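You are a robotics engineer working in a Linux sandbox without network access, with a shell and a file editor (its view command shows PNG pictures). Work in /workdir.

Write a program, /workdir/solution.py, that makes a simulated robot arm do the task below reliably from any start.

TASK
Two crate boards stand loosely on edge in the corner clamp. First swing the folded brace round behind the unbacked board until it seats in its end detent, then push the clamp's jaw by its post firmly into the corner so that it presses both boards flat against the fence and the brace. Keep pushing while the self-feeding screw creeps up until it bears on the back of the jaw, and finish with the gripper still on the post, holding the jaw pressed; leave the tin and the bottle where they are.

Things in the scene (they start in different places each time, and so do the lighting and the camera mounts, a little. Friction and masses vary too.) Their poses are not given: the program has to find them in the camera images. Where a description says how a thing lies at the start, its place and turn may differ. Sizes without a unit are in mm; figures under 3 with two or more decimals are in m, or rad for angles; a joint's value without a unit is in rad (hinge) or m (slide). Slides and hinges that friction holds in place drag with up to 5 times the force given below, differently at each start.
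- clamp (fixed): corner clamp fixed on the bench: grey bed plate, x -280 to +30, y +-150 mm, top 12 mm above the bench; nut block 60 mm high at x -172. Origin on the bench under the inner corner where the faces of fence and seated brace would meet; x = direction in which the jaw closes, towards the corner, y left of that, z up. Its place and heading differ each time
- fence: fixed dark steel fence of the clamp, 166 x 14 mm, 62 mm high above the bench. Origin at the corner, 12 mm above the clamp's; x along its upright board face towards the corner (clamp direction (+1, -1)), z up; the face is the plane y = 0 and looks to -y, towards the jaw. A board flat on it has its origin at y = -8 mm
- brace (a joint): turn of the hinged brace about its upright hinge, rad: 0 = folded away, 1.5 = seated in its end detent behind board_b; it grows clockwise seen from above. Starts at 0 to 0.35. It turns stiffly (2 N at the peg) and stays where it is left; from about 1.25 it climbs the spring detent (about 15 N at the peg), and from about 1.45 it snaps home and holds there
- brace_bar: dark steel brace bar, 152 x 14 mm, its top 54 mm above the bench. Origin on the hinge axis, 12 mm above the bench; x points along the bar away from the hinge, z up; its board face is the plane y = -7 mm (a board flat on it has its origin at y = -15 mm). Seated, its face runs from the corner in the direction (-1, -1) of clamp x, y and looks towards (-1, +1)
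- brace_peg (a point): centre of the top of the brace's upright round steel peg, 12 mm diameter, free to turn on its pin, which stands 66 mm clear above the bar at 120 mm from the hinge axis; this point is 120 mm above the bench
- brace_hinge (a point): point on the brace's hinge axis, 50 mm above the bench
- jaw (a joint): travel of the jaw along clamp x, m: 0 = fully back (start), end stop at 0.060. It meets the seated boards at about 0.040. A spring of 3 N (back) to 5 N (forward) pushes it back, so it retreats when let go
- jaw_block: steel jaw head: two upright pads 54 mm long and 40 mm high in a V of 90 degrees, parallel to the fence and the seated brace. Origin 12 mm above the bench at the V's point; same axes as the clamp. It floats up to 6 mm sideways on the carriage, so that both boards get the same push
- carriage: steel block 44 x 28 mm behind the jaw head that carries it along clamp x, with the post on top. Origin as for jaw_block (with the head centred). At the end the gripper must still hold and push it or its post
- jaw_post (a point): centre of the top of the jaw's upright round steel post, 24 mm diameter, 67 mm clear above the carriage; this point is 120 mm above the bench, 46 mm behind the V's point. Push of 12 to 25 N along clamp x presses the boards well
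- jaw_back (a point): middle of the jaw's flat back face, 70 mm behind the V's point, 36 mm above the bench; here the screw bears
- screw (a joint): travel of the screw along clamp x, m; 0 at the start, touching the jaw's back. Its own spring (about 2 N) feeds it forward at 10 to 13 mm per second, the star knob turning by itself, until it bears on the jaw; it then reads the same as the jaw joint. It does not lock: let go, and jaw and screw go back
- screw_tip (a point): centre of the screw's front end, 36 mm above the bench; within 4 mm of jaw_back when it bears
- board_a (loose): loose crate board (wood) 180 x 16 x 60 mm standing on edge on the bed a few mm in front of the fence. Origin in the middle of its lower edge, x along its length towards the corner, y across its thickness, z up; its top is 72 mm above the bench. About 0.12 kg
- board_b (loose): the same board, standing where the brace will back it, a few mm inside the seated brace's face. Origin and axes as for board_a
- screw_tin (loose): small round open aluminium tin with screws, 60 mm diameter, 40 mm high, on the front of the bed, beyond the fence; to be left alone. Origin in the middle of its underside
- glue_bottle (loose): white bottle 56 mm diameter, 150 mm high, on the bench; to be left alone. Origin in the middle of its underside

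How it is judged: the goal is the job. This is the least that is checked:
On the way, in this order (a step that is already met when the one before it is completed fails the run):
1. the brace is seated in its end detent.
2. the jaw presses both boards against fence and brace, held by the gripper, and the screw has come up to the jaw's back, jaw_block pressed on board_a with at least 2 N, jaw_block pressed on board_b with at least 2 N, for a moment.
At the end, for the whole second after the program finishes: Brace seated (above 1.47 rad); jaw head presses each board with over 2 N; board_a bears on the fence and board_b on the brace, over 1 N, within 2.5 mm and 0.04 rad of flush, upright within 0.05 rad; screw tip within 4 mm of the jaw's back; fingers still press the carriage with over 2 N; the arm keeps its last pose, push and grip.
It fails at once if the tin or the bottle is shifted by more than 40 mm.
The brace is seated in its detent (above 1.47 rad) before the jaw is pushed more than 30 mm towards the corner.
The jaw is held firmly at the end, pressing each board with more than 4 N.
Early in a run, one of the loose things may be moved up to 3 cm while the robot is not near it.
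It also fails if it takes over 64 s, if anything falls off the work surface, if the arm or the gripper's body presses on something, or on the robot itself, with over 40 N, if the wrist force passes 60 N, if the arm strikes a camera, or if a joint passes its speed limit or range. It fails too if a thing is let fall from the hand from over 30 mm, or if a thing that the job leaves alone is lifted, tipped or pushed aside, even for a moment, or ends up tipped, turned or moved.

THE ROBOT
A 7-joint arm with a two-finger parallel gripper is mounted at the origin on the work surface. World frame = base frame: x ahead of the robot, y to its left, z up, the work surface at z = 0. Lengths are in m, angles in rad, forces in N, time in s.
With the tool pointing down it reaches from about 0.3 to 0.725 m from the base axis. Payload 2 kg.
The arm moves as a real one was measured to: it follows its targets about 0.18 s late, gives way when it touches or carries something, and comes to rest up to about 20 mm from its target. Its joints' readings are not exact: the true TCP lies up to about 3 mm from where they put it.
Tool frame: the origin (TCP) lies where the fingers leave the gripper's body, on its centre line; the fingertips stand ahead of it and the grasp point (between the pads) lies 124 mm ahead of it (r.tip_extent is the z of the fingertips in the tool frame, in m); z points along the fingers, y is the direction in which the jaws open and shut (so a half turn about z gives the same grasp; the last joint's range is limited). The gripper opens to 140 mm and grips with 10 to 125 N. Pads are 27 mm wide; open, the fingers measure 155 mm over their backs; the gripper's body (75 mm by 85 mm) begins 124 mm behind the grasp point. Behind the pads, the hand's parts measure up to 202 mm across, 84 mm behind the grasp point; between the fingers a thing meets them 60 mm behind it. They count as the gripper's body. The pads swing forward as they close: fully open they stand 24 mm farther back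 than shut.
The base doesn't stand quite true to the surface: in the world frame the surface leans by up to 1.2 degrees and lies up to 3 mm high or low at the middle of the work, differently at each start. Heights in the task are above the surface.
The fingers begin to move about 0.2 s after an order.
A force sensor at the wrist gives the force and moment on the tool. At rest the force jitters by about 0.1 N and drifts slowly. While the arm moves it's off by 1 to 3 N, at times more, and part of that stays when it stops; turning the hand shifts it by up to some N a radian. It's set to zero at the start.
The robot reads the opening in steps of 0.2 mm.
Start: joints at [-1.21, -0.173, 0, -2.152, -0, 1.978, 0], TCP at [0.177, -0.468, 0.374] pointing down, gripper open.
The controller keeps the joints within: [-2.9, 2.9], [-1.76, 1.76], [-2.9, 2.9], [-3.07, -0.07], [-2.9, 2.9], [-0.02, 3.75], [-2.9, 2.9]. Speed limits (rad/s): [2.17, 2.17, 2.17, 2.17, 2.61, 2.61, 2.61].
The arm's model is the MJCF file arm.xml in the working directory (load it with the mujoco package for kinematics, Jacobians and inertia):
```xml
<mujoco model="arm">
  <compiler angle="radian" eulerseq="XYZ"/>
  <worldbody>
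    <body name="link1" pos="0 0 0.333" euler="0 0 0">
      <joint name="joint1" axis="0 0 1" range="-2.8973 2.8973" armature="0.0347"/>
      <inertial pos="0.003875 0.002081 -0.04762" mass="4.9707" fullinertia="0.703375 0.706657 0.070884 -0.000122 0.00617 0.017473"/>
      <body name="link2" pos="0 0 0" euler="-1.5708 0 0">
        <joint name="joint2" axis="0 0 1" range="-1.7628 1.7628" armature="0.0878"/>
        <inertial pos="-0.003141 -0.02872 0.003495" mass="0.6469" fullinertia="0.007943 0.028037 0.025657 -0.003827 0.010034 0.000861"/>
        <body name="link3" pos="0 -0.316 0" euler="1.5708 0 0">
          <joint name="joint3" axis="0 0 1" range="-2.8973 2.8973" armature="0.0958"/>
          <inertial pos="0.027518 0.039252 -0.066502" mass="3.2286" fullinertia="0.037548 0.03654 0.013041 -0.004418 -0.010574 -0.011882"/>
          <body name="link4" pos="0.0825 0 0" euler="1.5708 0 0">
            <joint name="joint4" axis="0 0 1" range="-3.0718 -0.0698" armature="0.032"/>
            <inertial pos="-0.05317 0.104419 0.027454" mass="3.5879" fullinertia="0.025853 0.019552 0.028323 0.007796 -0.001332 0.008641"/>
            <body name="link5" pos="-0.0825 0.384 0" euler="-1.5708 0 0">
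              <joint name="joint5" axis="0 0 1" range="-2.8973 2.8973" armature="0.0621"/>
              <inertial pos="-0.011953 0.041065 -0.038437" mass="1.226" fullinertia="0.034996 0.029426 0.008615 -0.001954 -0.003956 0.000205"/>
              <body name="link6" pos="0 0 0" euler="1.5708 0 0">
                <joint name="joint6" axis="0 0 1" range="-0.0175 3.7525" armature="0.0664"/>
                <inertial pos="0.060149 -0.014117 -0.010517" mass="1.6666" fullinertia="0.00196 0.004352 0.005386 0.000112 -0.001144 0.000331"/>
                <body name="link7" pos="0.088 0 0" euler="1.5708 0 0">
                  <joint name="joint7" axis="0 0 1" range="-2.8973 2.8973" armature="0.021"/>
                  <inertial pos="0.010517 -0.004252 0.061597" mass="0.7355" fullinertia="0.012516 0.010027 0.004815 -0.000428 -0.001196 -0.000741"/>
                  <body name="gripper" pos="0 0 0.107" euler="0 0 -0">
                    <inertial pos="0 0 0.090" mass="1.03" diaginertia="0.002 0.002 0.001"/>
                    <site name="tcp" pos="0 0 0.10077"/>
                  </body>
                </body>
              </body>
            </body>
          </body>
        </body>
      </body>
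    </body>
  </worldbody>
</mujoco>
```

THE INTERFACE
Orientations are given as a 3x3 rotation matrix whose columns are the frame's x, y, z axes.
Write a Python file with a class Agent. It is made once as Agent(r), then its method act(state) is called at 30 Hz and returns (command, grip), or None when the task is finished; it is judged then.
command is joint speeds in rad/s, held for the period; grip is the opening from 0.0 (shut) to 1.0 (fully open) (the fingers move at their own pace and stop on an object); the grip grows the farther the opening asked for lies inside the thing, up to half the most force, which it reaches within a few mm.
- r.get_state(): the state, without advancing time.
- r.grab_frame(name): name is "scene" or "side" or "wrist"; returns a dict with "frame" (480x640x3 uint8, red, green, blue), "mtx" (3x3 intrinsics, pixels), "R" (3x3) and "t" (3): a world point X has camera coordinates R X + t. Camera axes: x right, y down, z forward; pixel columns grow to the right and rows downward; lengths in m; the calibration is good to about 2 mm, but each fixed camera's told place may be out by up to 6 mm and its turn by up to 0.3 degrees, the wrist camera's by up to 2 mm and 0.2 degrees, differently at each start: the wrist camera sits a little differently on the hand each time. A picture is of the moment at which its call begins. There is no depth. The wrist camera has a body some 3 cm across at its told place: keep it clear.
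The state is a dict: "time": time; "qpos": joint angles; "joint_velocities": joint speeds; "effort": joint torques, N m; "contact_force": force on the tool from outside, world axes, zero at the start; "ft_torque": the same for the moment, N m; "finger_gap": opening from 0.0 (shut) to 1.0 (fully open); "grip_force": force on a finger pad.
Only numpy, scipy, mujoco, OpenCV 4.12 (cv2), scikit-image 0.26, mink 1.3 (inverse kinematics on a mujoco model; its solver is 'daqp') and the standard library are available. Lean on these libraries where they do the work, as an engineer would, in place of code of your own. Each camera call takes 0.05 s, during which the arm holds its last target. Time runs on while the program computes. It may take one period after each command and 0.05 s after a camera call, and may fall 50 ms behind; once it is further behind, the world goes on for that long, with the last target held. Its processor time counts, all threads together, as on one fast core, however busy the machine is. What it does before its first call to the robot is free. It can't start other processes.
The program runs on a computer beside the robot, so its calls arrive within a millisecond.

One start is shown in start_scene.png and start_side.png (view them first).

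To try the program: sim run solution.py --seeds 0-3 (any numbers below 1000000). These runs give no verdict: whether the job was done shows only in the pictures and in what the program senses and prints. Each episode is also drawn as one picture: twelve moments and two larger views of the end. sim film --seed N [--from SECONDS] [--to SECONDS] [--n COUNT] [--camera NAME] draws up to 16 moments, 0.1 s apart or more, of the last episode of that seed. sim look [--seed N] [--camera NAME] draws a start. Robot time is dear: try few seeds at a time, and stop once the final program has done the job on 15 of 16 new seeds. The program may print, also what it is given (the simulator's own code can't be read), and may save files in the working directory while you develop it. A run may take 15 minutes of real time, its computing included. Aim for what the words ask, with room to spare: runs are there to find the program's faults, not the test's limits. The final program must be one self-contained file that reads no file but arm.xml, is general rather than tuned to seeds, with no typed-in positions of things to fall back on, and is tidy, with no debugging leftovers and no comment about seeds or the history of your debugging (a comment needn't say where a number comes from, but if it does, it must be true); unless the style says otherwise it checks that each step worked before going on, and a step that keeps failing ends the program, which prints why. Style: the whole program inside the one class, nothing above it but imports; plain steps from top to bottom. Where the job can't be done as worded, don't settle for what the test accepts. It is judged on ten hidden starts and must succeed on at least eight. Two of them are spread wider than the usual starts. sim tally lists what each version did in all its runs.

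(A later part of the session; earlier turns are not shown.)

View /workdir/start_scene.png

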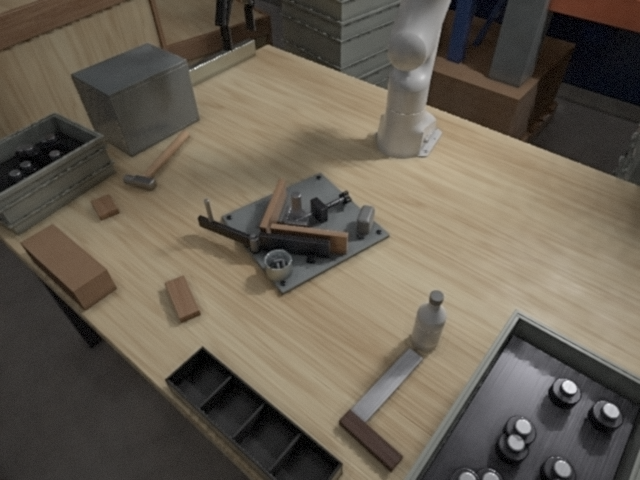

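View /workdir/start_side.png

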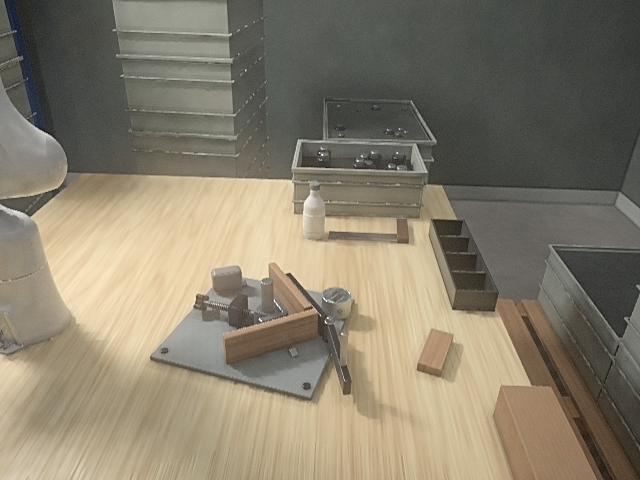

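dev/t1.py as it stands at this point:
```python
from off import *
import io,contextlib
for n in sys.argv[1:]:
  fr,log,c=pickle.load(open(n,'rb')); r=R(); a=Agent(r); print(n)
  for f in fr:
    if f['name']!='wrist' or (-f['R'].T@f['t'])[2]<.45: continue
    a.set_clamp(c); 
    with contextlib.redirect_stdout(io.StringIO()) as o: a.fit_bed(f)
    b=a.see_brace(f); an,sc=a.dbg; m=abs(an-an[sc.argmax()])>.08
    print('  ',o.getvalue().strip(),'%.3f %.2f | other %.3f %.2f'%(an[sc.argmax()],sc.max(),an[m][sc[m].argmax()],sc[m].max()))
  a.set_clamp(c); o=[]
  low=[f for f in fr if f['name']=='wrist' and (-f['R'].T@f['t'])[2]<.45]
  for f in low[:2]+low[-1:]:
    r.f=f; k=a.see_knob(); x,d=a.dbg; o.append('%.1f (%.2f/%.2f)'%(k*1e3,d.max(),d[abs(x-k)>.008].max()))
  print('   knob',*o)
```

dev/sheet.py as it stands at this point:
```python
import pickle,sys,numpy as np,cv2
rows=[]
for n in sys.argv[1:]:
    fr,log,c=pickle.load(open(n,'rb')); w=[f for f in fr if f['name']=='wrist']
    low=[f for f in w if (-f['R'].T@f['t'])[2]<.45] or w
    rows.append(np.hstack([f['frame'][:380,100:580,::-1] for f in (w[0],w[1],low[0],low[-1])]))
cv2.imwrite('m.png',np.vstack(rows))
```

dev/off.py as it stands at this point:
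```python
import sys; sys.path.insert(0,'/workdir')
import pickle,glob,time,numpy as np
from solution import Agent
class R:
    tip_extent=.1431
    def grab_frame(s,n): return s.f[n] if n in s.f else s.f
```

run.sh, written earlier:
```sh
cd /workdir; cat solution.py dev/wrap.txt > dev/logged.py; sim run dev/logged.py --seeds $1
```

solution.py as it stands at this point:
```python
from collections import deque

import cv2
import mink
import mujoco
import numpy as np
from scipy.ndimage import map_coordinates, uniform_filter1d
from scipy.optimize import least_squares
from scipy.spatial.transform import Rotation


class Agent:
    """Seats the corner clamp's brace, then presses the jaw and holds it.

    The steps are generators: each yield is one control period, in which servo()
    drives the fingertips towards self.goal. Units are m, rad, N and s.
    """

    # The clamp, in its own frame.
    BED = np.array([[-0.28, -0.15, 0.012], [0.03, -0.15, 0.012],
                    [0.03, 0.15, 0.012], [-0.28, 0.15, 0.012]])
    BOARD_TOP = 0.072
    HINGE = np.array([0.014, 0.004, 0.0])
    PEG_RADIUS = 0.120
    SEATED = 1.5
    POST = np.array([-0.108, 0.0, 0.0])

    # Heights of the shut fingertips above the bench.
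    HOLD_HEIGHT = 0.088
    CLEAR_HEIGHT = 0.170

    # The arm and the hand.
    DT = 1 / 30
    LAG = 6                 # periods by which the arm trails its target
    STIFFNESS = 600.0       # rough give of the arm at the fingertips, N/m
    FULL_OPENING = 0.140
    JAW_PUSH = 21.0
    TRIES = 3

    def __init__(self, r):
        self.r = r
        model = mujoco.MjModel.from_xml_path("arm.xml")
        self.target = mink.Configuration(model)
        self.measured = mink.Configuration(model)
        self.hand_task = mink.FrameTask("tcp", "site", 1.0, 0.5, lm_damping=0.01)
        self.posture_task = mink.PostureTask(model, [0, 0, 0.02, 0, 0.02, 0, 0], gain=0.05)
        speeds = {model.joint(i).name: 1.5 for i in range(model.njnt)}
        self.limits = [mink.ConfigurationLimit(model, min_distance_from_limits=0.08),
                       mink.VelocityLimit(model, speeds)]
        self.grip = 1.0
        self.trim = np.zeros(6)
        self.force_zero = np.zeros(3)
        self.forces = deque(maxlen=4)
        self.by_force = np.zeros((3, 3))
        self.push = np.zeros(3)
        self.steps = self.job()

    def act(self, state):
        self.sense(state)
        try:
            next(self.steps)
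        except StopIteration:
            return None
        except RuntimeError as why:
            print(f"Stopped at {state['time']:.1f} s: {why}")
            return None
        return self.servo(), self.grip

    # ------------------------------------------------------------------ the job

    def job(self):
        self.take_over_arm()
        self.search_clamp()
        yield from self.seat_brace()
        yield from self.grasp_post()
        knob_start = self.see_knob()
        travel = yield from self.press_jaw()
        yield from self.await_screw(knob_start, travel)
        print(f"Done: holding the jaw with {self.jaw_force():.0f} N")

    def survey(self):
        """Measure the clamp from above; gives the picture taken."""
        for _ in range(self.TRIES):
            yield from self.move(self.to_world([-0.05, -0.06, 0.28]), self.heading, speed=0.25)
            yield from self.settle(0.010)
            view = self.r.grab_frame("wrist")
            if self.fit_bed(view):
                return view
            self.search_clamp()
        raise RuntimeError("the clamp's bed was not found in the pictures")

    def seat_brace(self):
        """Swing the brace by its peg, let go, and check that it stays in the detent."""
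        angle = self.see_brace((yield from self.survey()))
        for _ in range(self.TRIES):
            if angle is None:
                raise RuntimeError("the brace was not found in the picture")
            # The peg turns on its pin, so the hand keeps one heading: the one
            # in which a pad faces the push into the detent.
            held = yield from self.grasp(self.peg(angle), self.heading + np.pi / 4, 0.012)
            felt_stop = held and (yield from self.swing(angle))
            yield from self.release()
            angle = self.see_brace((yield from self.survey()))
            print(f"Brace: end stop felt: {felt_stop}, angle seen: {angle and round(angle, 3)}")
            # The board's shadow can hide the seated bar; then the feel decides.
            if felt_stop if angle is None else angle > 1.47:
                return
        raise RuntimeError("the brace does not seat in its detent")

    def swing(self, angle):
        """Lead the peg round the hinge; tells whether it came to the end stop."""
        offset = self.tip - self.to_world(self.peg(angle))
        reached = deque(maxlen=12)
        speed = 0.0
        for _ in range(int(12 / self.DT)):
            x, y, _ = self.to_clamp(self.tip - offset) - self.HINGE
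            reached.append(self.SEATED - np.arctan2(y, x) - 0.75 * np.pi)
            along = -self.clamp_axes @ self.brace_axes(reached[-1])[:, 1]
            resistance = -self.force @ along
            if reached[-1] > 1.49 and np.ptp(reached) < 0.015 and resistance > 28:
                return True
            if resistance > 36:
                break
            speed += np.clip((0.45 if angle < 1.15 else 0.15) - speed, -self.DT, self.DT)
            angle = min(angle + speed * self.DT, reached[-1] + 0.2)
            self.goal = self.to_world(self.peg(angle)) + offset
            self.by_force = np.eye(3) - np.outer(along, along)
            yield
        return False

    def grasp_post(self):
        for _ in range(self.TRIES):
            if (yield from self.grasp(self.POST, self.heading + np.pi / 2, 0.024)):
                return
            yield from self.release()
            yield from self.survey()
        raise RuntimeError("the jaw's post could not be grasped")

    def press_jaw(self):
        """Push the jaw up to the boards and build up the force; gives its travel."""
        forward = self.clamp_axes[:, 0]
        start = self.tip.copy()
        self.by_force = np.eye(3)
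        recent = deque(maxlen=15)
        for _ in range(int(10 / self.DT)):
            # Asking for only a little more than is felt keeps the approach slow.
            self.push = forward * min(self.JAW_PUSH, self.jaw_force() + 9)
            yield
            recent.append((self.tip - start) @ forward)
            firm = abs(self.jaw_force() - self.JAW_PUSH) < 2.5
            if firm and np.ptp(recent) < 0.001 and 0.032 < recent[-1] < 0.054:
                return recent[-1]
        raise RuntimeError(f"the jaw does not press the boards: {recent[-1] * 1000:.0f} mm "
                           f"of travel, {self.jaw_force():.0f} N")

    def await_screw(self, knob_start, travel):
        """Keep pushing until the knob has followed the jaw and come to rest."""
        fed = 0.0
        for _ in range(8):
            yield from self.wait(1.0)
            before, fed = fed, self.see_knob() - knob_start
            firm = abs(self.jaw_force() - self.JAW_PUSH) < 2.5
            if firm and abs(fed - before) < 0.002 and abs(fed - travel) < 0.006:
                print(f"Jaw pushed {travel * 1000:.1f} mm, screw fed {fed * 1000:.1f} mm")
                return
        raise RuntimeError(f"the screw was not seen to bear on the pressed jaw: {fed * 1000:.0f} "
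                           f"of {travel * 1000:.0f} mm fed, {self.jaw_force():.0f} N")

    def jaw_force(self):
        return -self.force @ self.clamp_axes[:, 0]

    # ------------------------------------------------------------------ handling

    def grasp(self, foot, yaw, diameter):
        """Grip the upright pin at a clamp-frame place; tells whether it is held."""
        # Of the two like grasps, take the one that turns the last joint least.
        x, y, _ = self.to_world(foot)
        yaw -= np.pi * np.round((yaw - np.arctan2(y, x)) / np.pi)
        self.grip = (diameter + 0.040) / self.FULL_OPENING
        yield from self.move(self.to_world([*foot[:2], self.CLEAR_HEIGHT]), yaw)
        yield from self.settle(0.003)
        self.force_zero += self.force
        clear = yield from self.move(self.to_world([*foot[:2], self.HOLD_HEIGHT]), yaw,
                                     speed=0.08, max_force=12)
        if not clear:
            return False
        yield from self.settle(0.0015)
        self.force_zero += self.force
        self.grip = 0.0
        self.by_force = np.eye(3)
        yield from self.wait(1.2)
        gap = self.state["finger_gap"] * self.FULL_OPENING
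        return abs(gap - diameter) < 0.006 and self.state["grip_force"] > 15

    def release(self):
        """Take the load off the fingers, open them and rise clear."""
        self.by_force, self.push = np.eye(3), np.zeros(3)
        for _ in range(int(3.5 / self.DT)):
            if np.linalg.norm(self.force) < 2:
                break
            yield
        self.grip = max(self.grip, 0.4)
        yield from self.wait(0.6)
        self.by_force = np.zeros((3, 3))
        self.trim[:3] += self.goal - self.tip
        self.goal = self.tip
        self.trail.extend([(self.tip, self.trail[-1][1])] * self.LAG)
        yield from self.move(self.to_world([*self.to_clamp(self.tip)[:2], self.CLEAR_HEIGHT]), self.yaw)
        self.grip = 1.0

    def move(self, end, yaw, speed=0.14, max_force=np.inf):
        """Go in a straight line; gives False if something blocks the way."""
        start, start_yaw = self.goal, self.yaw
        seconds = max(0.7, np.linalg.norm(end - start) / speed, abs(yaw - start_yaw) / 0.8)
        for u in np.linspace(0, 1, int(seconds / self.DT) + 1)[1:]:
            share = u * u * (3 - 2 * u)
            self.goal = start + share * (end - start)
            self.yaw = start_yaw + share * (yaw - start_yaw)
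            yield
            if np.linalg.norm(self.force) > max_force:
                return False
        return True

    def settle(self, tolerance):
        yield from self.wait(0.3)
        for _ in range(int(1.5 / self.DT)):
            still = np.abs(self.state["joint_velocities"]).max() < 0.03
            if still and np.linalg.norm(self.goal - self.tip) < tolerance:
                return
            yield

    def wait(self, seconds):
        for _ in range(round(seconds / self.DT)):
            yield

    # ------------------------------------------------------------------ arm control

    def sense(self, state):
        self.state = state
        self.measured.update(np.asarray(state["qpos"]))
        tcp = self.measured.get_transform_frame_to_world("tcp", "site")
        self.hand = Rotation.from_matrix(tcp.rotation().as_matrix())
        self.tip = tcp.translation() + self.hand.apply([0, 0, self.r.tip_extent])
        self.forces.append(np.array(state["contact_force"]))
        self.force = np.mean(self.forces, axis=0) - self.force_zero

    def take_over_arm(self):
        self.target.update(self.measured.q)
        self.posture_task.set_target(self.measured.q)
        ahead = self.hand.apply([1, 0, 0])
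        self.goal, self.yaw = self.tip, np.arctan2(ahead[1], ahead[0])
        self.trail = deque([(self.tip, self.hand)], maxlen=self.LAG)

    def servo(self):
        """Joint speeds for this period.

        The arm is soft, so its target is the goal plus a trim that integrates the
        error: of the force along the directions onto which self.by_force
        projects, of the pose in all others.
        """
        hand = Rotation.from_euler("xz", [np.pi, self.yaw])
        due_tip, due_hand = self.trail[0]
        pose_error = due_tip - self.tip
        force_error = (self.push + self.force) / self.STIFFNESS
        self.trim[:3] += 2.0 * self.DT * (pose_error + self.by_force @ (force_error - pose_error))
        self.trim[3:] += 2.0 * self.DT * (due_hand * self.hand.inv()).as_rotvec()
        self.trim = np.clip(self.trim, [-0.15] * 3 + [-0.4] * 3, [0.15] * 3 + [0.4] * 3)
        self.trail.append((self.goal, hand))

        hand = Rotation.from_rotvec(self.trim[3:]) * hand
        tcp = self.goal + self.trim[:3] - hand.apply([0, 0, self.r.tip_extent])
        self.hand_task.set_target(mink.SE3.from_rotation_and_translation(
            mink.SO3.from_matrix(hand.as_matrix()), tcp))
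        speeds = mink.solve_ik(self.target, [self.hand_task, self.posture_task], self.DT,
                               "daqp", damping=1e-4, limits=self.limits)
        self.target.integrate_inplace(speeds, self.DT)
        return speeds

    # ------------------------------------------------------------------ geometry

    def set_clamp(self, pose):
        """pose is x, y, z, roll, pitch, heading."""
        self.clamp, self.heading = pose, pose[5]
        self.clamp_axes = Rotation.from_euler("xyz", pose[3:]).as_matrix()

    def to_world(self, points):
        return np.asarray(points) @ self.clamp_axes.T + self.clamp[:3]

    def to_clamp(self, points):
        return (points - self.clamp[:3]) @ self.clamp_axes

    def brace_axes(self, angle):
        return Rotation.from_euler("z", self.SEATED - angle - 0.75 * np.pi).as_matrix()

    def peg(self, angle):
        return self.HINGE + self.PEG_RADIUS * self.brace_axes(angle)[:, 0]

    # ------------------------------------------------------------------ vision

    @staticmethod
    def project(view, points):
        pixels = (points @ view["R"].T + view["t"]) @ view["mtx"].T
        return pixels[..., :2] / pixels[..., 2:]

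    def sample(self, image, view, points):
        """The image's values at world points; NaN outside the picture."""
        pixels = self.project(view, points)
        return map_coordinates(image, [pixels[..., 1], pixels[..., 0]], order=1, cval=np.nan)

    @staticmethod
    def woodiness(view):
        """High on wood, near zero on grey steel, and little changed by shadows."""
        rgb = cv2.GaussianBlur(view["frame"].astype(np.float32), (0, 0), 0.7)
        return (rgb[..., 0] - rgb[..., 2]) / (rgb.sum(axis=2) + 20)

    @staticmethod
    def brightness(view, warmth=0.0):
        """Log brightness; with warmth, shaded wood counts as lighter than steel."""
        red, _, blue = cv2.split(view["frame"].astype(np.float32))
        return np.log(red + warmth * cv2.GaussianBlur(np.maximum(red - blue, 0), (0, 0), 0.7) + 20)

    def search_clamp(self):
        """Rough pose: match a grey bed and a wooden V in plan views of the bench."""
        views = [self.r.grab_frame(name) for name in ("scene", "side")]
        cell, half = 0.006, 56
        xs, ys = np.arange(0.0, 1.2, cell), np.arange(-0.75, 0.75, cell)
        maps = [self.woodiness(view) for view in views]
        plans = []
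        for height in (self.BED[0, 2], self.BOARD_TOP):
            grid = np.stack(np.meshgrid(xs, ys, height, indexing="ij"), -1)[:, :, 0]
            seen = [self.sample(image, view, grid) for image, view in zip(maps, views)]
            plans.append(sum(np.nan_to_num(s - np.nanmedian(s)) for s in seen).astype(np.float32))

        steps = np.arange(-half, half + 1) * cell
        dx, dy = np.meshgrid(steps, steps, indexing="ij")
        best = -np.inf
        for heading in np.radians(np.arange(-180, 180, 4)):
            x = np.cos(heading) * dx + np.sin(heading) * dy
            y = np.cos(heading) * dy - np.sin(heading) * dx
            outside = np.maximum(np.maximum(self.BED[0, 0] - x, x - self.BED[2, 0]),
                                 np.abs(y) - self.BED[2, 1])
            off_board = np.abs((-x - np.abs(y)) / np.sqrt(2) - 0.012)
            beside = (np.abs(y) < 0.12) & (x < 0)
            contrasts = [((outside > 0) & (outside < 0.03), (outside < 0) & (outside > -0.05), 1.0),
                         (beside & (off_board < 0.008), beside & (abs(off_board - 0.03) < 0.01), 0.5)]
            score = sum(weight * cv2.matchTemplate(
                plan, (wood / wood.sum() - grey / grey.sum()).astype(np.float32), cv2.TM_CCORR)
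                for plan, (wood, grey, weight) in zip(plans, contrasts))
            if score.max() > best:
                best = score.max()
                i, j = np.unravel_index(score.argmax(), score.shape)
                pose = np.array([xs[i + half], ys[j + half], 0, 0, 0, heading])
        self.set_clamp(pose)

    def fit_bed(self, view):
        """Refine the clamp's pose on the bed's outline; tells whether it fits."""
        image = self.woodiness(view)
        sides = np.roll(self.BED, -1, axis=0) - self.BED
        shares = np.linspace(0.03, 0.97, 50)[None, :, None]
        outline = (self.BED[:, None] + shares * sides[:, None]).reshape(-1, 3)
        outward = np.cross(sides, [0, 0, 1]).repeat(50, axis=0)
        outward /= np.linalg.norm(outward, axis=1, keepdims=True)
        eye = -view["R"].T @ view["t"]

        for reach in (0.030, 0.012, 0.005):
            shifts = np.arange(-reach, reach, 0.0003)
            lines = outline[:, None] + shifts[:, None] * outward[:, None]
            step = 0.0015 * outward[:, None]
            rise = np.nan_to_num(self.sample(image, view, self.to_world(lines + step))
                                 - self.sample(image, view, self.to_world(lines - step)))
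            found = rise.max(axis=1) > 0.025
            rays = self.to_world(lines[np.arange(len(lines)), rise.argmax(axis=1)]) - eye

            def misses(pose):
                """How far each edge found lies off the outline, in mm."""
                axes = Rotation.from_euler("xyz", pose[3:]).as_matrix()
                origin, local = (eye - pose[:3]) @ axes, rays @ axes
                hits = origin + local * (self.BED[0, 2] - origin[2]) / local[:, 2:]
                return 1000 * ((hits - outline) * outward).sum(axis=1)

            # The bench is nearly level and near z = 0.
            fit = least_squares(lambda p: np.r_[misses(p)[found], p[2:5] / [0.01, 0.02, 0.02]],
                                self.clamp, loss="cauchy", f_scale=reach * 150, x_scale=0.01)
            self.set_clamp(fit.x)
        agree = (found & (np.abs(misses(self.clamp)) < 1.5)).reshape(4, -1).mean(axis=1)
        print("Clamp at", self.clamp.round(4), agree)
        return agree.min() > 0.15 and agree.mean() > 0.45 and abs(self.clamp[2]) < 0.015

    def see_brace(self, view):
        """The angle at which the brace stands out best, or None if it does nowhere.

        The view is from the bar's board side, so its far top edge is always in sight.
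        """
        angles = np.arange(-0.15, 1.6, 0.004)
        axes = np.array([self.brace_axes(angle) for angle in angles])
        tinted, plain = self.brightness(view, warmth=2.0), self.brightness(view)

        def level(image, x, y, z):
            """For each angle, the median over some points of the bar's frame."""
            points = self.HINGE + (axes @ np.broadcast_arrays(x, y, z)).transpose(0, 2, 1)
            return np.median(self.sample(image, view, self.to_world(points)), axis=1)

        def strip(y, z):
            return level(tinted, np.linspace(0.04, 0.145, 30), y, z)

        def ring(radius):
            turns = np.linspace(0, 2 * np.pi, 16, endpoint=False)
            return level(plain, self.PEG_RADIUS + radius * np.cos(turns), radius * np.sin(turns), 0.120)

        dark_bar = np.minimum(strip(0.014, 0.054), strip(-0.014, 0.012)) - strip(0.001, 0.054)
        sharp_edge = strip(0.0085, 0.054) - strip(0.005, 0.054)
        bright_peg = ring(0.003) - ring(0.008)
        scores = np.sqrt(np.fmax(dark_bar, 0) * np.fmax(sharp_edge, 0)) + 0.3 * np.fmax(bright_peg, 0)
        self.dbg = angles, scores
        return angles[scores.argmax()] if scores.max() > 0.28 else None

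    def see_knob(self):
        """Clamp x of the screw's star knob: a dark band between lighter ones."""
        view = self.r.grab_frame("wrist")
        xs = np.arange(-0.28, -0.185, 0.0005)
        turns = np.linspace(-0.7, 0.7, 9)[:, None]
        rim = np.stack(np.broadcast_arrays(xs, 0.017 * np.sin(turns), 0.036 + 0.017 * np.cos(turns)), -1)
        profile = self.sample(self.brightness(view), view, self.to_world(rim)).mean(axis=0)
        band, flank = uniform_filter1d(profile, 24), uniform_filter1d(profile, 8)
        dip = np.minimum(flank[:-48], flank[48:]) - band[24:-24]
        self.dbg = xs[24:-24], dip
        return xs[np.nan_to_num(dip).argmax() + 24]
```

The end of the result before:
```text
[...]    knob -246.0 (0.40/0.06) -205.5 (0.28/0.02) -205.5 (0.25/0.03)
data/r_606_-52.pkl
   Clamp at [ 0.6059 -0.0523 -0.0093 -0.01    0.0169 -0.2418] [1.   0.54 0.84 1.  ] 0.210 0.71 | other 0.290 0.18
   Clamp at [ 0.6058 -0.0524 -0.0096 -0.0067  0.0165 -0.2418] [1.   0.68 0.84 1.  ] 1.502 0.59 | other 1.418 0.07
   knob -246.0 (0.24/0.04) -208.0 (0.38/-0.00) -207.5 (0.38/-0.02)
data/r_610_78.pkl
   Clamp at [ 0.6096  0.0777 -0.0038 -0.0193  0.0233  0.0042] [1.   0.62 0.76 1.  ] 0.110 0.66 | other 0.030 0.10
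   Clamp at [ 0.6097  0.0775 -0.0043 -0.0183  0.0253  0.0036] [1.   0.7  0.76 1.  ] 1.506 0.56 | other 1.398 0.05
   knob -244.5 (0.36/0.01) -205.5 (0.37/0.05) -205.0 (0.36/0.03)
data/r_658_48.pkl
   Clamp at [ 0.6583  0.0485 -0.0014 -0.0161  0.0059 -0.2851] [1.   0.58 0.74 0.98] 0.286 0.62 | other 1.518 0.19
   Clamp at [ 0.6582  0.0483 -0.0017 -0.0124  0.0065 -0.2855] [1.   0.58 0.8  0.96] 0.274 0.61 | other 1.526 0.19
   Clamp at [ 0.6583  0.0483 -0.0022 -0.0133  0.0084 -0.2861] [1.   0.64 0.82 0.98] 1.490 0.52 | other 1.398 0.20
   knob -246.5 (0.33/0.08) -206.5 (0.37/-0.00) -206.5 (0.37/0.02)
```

```bash
cd /workdir; python - <<'E'
s=open('solution.py').read()
def rep(a,b):
    global s
    assert s.count(a)==1,a; s=s.replace(a,b)
rep("        self.dbg = angles, scores\n","");rep("        self.dbg = xs[24:-24], dip\n","")
rep("np.arange(-0.28, -0.185, 0.0005)","np.arange(-0.28, -0.18, 0.0005)")
rep("0.032 < recent[-1] < 0.054","0.035 < recent[-1] < 0.048")
rep('''        print("Clamp at", self.clamp.round(4), agree)
        return agree.min() > 0.15 and agree.mean() > 0.45 and abs(self.clamp[2]) < 0.015''','''        return agree.min() > 0.1 and agree.mean() > 0.5 and abs(self.clamp[2]) < 0.025''')
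open('solution.py','w').write(s)
E
cat > dev/off.py <<'E'
import sys,pickle,glob,time,numpy as np
s=open('/workdir/solution.py').read()
s=s.replace("        return angles[scores","        self.dbg = angles, scores\n        return angles[scores").replace("        return xs[np.nan","        self.dbg = xs[24:-24], dip\n        return xs[np.nan")
s=s.replace("        return agree.min()","        print(self.clamp.round(4), agree)\n        return agree.min()").replace("            if score.max() > best:","            self.sc.append((heading,score.max()))\n            if score.max() > best:")
np.set_printoptions(suppress=True)
exec(s)
class R:
    tip_extent=.1431
    def grab_frame(s,n): return s.f[n] if n in s.f else s.f
E
cat >> dev/t1.py <<'E'
  r.f={'scene':fr[0],'side':fr[1]}; a.sc=[]; a.search_clamp(); h,sc=np.array(a.sc).T; m=abs(np.angle(np.exp(1j*(h-a.heading))))>.5
  print('   coarse err',((a.clamp-c)[[0,1,5]]*1e3).round(),'score %.3f other %.3f'%(sc.max(),sc[m].max()))
  sw=[l for l in log if l['ph'].endswith('swing')]; a.set_clamp(c)
  def ang(l): p=a.to_clamp(l['tip'])-a.HINGE; return 1.5-np.arctan2(p[1],p[0])-.75*np.pi
  an=np.array([ang(l) for l in sw]); F=np.array([np.linalg.norm(l['f']) for l in sw]); q=np.array([l['q'] for l in log])
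  print('   end %.3f detent %.1f'%(an[-1],F[an<1.47].max()),'min tip z %.1f'%(1e3*min(a.to_clamp(l['tip'])[2] for l in log)),'q7',q[:,6].min().round(2),q[:,6].max().round(2),'q4max',q[:,3].max().round(2),'final f',(log[-1]['f']@a.clamp_axes).round(1),'post',(a.to_clamp(log[-1]['tip'])*1e3).round(1))
E
mkdir -p old; mv data/r_* old/; bash dev/run.sh 5-10; python dev/t1.py data/r_*.pkl
```

```text
seed 5: ran (37.61 s, 1.16 s of it while the program computed)
  peaks (forces smoothed over 0.04 s; joint_speed as a share of its limit): {'wrist_N': 29.62, 'joint_speed': 0.46}
  printed:
    Brace: end stop felt: True, angle seen: 1.502
    Jaw pushed 40.7 mm, screw fed 40.0 mm
    Done: holding the jaw with 20 N
    data/r_542_160.pkl
seed 6: ran (37.24 s, 1.23 s of it while the program computed)
  peaks (forces smoothed over 0.04 s; joint_speed as a share of its limit): {'wrist_N': 29.74, 'joint_speed': 0.47}
  printed:
    Brace: end stop felt: True, angle seen: 1.498
    Jaw pushed 40.7 mm, screw fed 41.0 mm
    Done: holding the jaw with 20 N
    data/r_652_89.pkl
seed 7: ran (38.97 s, 1.17 s of it while the program computed)
  peaks (forces smoothed over 0.04 s; joint_speed as a share of its limit): {'wrist_N': 29.78, 'joint_speed': 0.46}
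  printed:
    Brace: end stop felt: True, angle seen: 1.494
    Jaw pushed 39.3 mm, screw fed 37.5 mm
    Done: holding the jaw with 20 N
    data/r_611_163.pkl
seed 8: ran (35.61 s, 1.16 s of it while the program computed)
  peaks (forces smoothed over 0.04 s; joint_speed as a share of its limit): {'wrist_N': 29.88, 'joint_speed': 0.5}
  printed:
    Brace: end stop felt: True, angle seen: 1.49
    Jaw pushed 40.6 mm, screw fed 41.0 mm
    Done: holding the jaw with 20 N
    data/r_622_79.pkl
seed 9: ran (35.13 s, 0.54 s of it while the program computed)
  peaks (forces smoothed over 0.04 s; joint_speed as a share of its limit): {'wrist_N': 30.02, 'joint_speed': 0.48}
  printed:
    Brace: end stop felt: True, angle seen: 1.49
    Jaw pushed 40.6 mm, screw fed 39.5 mm
    Done: holding the jaw with 20 N
    data/r_604_30.pkl
seed 10: ran (36.94 s, 0.96 s of it while the program computed)
  peaks (forces smoothed over 0.04 s; joint_speed as a share of its limit): {'wrist_N': 30.15, 'joint_speed': 0.47}
  printed:
    Brace: end stop felt: True, angle seen: 1.494
    Jaw pushed 39.7 mm, screw fed 39.5 mm
    Done: holding the jaw with 20 N
    data/r_550_115.pkl
seed 5 drawn, picture: /workdir/pics/film_12_5.png
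seed 6 drawn, picture: /workdir/pics/film_12_6.png
seed 7 drawn, picture: /workdir/pics/film_12_7.png
seed 8 drawn, picture: /workdir/pics/film_12_8.png
seed 9 drawn, picture: /workdir/pics/film_12_9.png
seed 10 drawn, picture: /workdir/pics/film_12_10.png
6 run
data/r_542_160.pkl
   [ 0.5418  0.1598 -0.0055  0.0018  0.0024 -0.1288] [0.9  0.52 0.68 0.96] 0.010 0.99 | other -0.070 0.13
   [ 0.5419  0.1598 -0.0057  0.0056  0.0031 -0.1293] [1.   0.7  0.72 0.98] 1.502 0.71 | other 1.390 0.05
   knob -245.0 (0.56/0.07) -204.5 (0.50/0.15) -205.0 (0.47/0.16)
   coarse err [  4.  -4. -10.] score 0.216 other 0.167
   end 1.526 detent 20.1 min tip z 82.6 q7 -1.11 0.36 q4max -1.77 final f [-20.    0.2   0.6] post [-66.   -0.1  88.5]
data/r_550_115.pkl
   [ 0.5502  0.1154 -0.006  -0.0235  0.0277 -0.0554] [0.98 0.46 0.74 0.9 ] 0.130 0.78 | other 0.050 0.12
   [ 0.5501  0.1152 -0.0065 -0.0187  0.0277 -0.0561] [1.   0.66 0.76 0.88] 1.494 0.44 | other 1.574 0.27
   knob -243.0 (0.43/0.03) -203.5 (0.43/-0.02) -203.5 (0.42/-0.02)
   coarse err [  2.  11. -14.] score 0.154 other 0.121
   end 1.550 detent 19.6 min tip z 82.7 q7 -1.27 0.2 q4max -1.74 final f [-20.    0.3   0.8] post [-68.6  -0.4  89. ]
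data/r_604_30.pkl
   [ 0.6041  0.03   -0.0058 -0.0362  0.0234 -0.2503] [1.   0.44 0.78 0.92] 0.322 0.44 | other 0.242 0.11
   [ 0.6037  0.03   -0.0061 -0.0316  0.0191 -0.2509] [1.   0.46 0.78 0.9 ] 1.490 0.40 | other 1.366 0.04
   knob -246.0 (0.33/0.06) -206.5 (0.32/-0.02) -206.5 (0.34/-0.02)
   coarse err [ 2. 12. 41.] score 0.189 other 0.161
   end 1.518 detent 16.5 min tip z 82.7 q7 -1.23 0.25 q4max -1.67 final f [-19.9   0.2   0.8] post [-66.2  -0.3  88.9]
data/r_611_163.pkl
   [ 0.6113  0.1627 -0.0001  0.0027 -0.0159 -0.1626] [1.   0.56 0.8  1.  ] 0.094 0.87 | other 0.014 0.11
   [ 0.6113  0.1629 -0.0013  0.0022 -0.0108 -0.1609] [1.   0.6  0.82 1.  ] 1.494 0.55 | other 1.574 0.16
   knob -240.5 (0.40/0.06) -205.5 (0.37/0.13) -203.0 (0.37/-0.02)
   coarse err [-5.  5. 21.] score 0.198 other 0.161
   end 1.542 detent 19.7 min tip z 82.9 q7 -1.11 0.38 q4max -1.5 final f [-20.4   0.1   0.3] post [-67.4   0.2  88.6]
data/r_622_79.pkl
   [ 0.6217  0.079  -0.0051 -0.0262  0.0178  0.1744] [1.   0.52 0.64 1.  ] 0.306 0.74 | other 0.690 0.15
   [ 0.6218  0.0786 -0.0049 -0.0222  0.0155  0.1734] [1.   0.62 0.68 1.  ] 1.490 0.67 | other 1.570 0.12
   knob -248.0 (0.33/0.03) -207.0 (0.25/0.02) -207.0 (0.23/0.02)
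   coarse err [  8.  -7. -34.] score 0.168 other 0.135
   end 1.527 detent 18.8 min tip z 82.8 q7 -1.01 1.54 q4max -1.36 final f [-20.   -0.2   0.8] post [-67.   -0.7  88.8]
data/r_652_89.pkl
   [ 0.6521  0.0893  0.0001 -0.0122  0.0147 -0.0724] [1.   0.5  0.82 0.94] 0.346 0.57 | other 0.694 0.34
   [ 0.6519  0.0891 -0.     -0.0097  0.0135 -0.0733] [1.   0.64 0.76 0.94] 1.498 0.72 | other 0.702 0.21
   knob -246.5 (0.51/0.16) -205.5 (0.44/0.13) -205.5 (0.45/0.10)
   coarse err [2. 1. 4.] score 0.200 other 0.158
   end 1.539 detent 18.7 min tip z 82.8 q7 -1.34 0.16 q4max -1.35 final f [-20.    0.2   0.7] post [-66.8  -0.3  88.5]
```

```bash
cd /workdir; python dev/sheet.py data/r_*.pkl; python -c "
import cv2; a=cv2.imread('m.png'); cv2.imwrite('m.png',a[:1140]); cv2.imwrite('m2.png',a[1140:])"
```

View /workdir/m.png

View /workdir/m2.png

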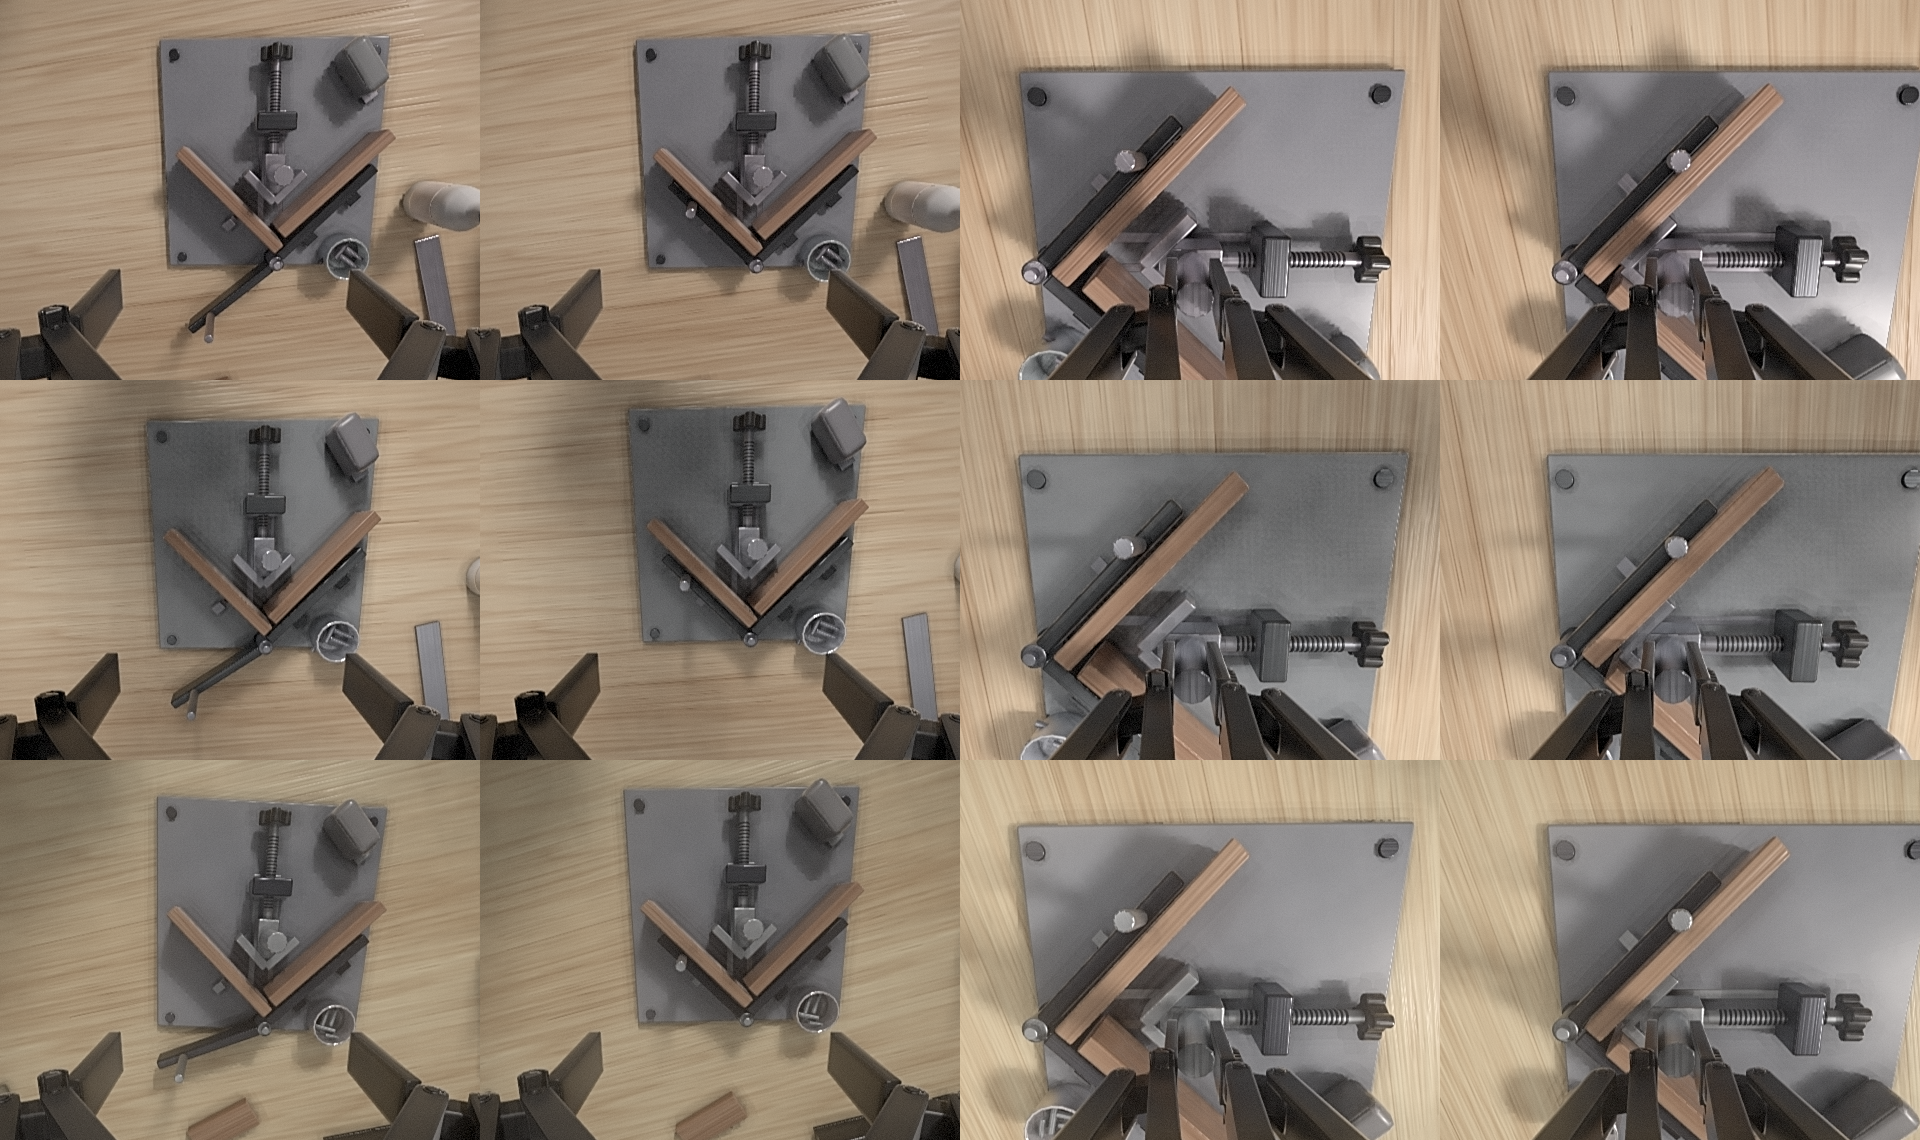

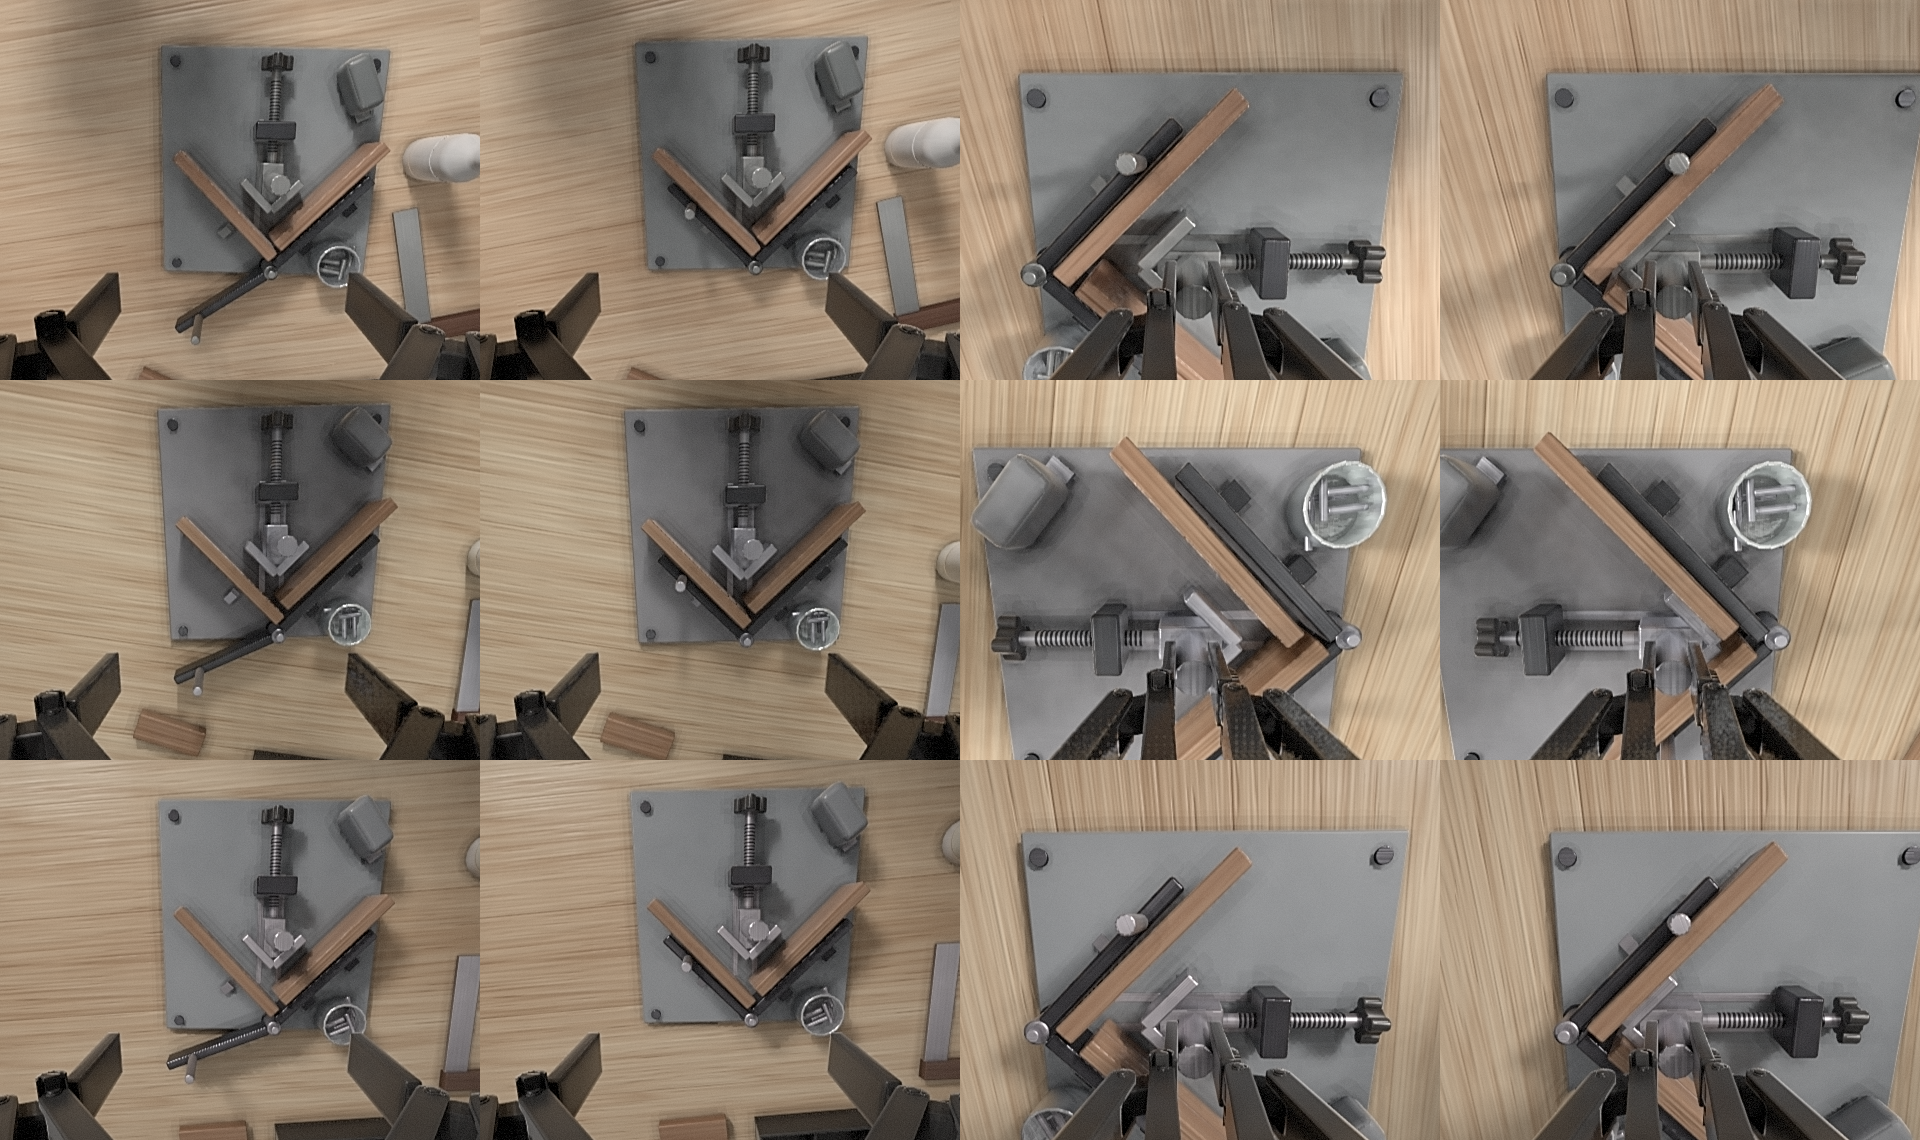

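```bash
cd /workdir; python - <<'E'
s=open('solution.py').read()
def rep(a,b):
    global s
    assert s.count(a)==1,a; s=s.replace(a,b)
rep('''        angle = self.see_brace((yield from self.survey()))
        for _''','''        view = yield from self.survey()
        angle = self.see_brace(view, -0.15, 0.6)
        for _''')
rep('''            angle = self.see_brace((yield from self.survey()))
''','''            view = yield from self.survey()
            angle = self.see_brace(view, 1.15 if felt_stop else -0.15, 1.56)
''')
rep('''            if felt_stop if angle is None else angle > 1.47:
''','''            seated = felt_stop if angle is None else angle > 1.47
            if seated:
''')
rep('''    def see_brace(self, view):
        """The angle at which the brace stands out best, or None if it does nowhere.''','''    def see_brace(self, view, low, high):
        """The angle in a range at which the brace stands out best; None if at none.''')
rep("np.arange(-0.15, 1.6, 0.004)","np.arange(low, high, 0.004)")
rep('''        dark_bar = np.minimum(strip(0.014, 0.054), strip(-0.014, 0.012)) - strip(0.001, 0.054)
''','''        top, flank = strip(0.001, 0.054), strip(-0.007, 0.040)
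        dark_bar = np.minimum(strip(0.014, 0.054), strip(-0.014, 0.012)) - np.minimum(top, flank)
''')
rep('''(outside > -0.05), 1.0),''','''(outside > -0.05)),''')
rep('''beside & (abs(off_board - 0.03) < 0.01), 0.5)]''','''beside & (np.abs(off_board - 0.03) < 0.01))]''')
rep("sum(weight * cv2.matchTemplate(","sum(cv2.matchTemplate(")
rep("(wood, grey, weight)","(wood, grey)")
open('solution.py','w').write(s)
E
cat > dev/stress.py <<'E'
from off import *
import io,contextlib,cv2
rng=np.random.default_rng(0)
def deg(f,k):
    if k==0: return f
    a=f['frame'].astype(np.float32); g=a.mean(2,keepdims=True); a=g+(a-g)*P[0]; a=a*P[1]; a=255*np.clip(a/255,0,1)**P[2]
    a=cv2.GaussianBlur(a,(0,0),P[3])+rng.normal(0,3,a.shape); return dict(f,frame=np.clip(a,0,255).astype(np.uint8))
for n in sorted(glob.glob('old/r_*')+glob.glob('data/r_*')):
  fr,log,c=pickle.load(open(n,'rb')); r=R(); a=Agent(r); hi=[f for f in fr if f['name']=='wrist' and (-f['R'].T@f['t'])[2]>.45]; lo=[f for f in fr if f['name']=='wrist' and (-f['R'].T@f['t'])[2]<.45]
  for k in range(3):
    P=(rng.uniform(.65,1.2),rng.uniform(.6,1.25)*rng.uniform(.92,1.08,3),rng.uniform(.75,1.25),rng.uniform(.4,1))
    r.f={'scene':deg(fr[0],k),'side':deg(fr[1],k)}; a.sc=[]; a.search_clamp(); h,sc=np.array(a.sc).T; m=abs(np.angle(np.exp(1j*(h-a.heading))))>.5
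    o=f'{n[-14:]:14} {k} coarse {((a.clamp-c)[[0,1,5]]*1e3).round()} {sc.max():.2f}/{sc[m].max():.2f}'
    for f,lim in ((hi[0],(-.15,.6)),(hi[-1],(1.15,1.56))):
        f=deg(f,k)
        with contextlib.redirect_stdout(io.StringIO()): ok=a.fit_bed(f)
        a.see_brace(f,*lim); an,sc=a.dbg; m=abs(an-an[sc.argmax()])>.05
        e=np.linalg.norm(a.to_world([0,-.05,.1])-Rotation.from_euler('xyz',c[3:]).apply([0,-.05,.1])-c[:3])*1e3
        o+=f' | {ok} {e:.1f}mm {an[sc.argmax()]:.3f} {sc.max():.2f}/{sc[m].max():.2f}'
    ks=[]
    for f in (lo[0],lo[-1]): r.f=deg(f,k); ks.append(a.see_knob())
    print(o,'| fed %.1f'%((ks[1]-ks[0])*1e3))
E
python dev/stress.py
```

```text
/r_542_160.pkl 0 coarse [  4.  -4. -10.] 0.29/0.20 | True 0.7mm 0.010 0.99/0.41 | True 0.0mm 1.502 0.71/0.33 | fed 40.0
/r_542_160.pkl 1 coarse [  4.  -4. -10.] 0.35/0.23 | True 1.5mm -0.002 1.06/0.42 | True 1.3mm 1.506 0.77/0.29 | fed 40.5
/r_542_160.pkl 2 coarse [  4.  -4. -10.] 0.17/0.11 | True 1.1mm 0.014 0.75/0.30 | True 2.7mm 1.518 0.65/0.14 | fed 40.5
/r_550_115.pkl 0 coarse [  2.  11. -14.] 0.21/0.15 | True 1.0mm 0.130 0.78/0.26 | True 0.0mm 1.494 0.44/0.25 | fed 39.5
/r_550_115.pkl 1 coarse [  2.  11. -14.] 0.16/0.11 | True 1.0mm 0.130 0.53/0.24 | True 3.6mm 1.490 0.33/0.26 | fed 40.5
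/r_550_115.pkl 2 coarse [  2.  11. -14.] 0.23/0.16 | True 2.7mm 0.130 0.70/0.28 | True 1.1mm 1.506 0.36/0.24 | fed 40.0
a/r_604_30.pkl 0 coarse [ 2. 18. 41.] 0.25/0.20 | True 1.1mm 0.322 0.43/0.21 | True 0.0mm 1.490 0.40/0.11 | fed 39.5
a/r_604_30.pkl 1 coarse [ 2. 18. 41.] 0.18/0.14 | False 1.6mm 0.310 0.34/0.21 | True 2.3mm 1.498 0.39/0.16 | fed 40.0
a/r_604_30.pkl 2 coarse [ 2. 12. 41.] 0.22/0.17 | True 1.1mm 0.314 0.45/0.23 | True 2.1mm 1.490 0.46/0.14 | fed 39.5
/r_611_163.pkl 0 coarse [-5.  5. 21.] 0.26/0.19 | True 1.3mm 0.094 0.87/0.28 | True 0.0mm 1.494 0.55/0.24 | fed 37.5
/r_611_163.pkl 1 coarse [-5.  5. 21.] 0.24/0.18 | True 2.7mm 0.106 0.76/0.33 | True 1.2mm 1.498 0.51/0.22 | fed 35.5
/r_611_163.pkl 2 coarse [-5.  5. 21.] 0.21/0.16 | True 2.5mm 0.114 0.77/0.36 | True 1.1mm 1.494 0.57/0.27 | fed 35.5
a/r_622_79.pkl 0 coarse [  8.  -7. -34.] 0.23/0.17 | True 0.7mm 0.306 0.74/0.24 | True 0.0mm 1.490 0.67/0.27 | fed 41.0
a/r_622_79.pkl 1 coarse [  8.  -7. -34.] 0.19/0.14 | True 2.2mm 0.302 0.55/0.26 | True 4.0mm 1.502 0.53/0.32 | fed 41.0
a/r_622_79.pkl 2 coarse [  8.  -7. -34.] 0.18/0.13 | True 3.3mm 0.302 0.63/0.29 | True 2.0mm 1.490 0.62/0.26 | fed 41.0
a/r_652_89.pkl 0 coarse [2. 1. 4.] 0.27/0.19 | True 0.6mm 0.346 0.57/0.23 | True 0.0mm 1.498 0.72/0.24 | fed 41.0
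a/r_652_89.pkl 1 coarse [2. 1. 4.] 0.18/0.13 | True 0.9mm 0.350 0.45/0.14 | True 1.1mm 1.482 0.54/0.21 | fed 41.0
a/r_652_89.pkl 2 coarse [2. 1. 4.] 0.19/0.14 | True 1.0mm 0.350 0.47/0.18 | True 0.5mm 1.498 0.57/0.23 | fed 41.0
/r_576_175.pkl 0 coarse [ 18.   5. -57.] 0.26/0.20 | True 1.9mm 0.098 0.77/0.23 | True 0.0mm 1.498 0.27/0.25 | fed 43.0
/r_576_175.pkl 1 coarse [18. 11. 13.] 0.24/0.19 | True 2.3mm 0.102 0.64/0.27 | True 1.3mm 1.502 0.27/0.27 | fed 42.5
/r_576_175.pkl 2 coarse [ 18.   5. -57.] 0.27/0.21 | True 2.9mm 0.102 0.71/0.32 | True 0.9mm 1.550 0.29/0.20 | fed 43.0
r_600_-114.pkl 0 coarse [ 6. 12. -1.] 0.25/0.20 | True 0.8mm 0.334 0.70/0.26 | True 0.0mm 1.498 0.64/0.31 | fed 40.5
r_600_-114.pkl 1 coarse [ 6. 12. -1.] 0.19/0.14 | True 1.7mm 0.326 0.48/0.22 | True 3.4mm 1.510 0.48/0.13 | fed 40.0
r_600_-114.pkl 2 coarse [ 6. 12. -1.] 0.17/0.13 | True 2.7mm 0.322 0.44/0.19 | True 1.5mm 1.522 0.51/0.14 | fed 40.5
/r_606_-52.pkl 0 coarse [ 0. 16. 32.] 0.26/0.23 | True 0.7mm 0.210 0.71/0.30 | True 0.0mm 1.502 0.59/0.16 | fed 38.5
/r_606_-52.pkl 1 coarse [ 0. 16. 32.] 0.19/0.17 | True 1.0mm 0.214 0.54/0.28 | True 2.1mm 1.506 0.56/0.29 | fed 39.0
/r_606_-52.pkl 2 coarse [ 0. 16. 32.] 0.20/0.17 | True 1.3mm 0.210 0.55/0.22 | True 3.4mm 1.506 0.51/0.22 | fed 39.0
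d/r_610_78.pkl 0 coarse [-4.  0. -4.] 0.26/0.19 | True 0.6mm 0.110 0.67/0.25 | True 0.0mm 1.506 0.56/0.11 | fed 39.5
d/r_610_78.pkl 1 coarse [-4.  0. -4.] 0.25/0.17 | True 1.4mm 0.110 0.56/0.27 | True 2.0mm 1.506 0.55/0.21 | fed 40.0
d/r_610_78.pkl 2 coarse [-4.  0. -4.] 0.19/0.14 | True 1.0mm 0.098 0.57/0.23 | True 3.2mm 1.518 0.56/0.16 | fed 40.5
d/r_658_48.pkl 0 coarse [-4.  6.  6.] 0.25/0.19 | True 0.2mm 0.286 0.62/0.31 | True 1.1mm 1.490 0.52/0.30 | fed 40.5
d/r_658_48.pkl 1 coarse [-4.  6.  6.] 0.15/0.12 | True 0.8mm 0.282 0.41/0.23 | True 1.7mm 1.474 0.36/0.23 | fed 40.0
d/r_658_48.pkl 2 coarse [-4.  6.  6.] 0.15/0.11 | False 0.8mm 0.282 0.41/0.19 | True 2.8mm 1.502 0.41/0.29 | fed 40.0
```

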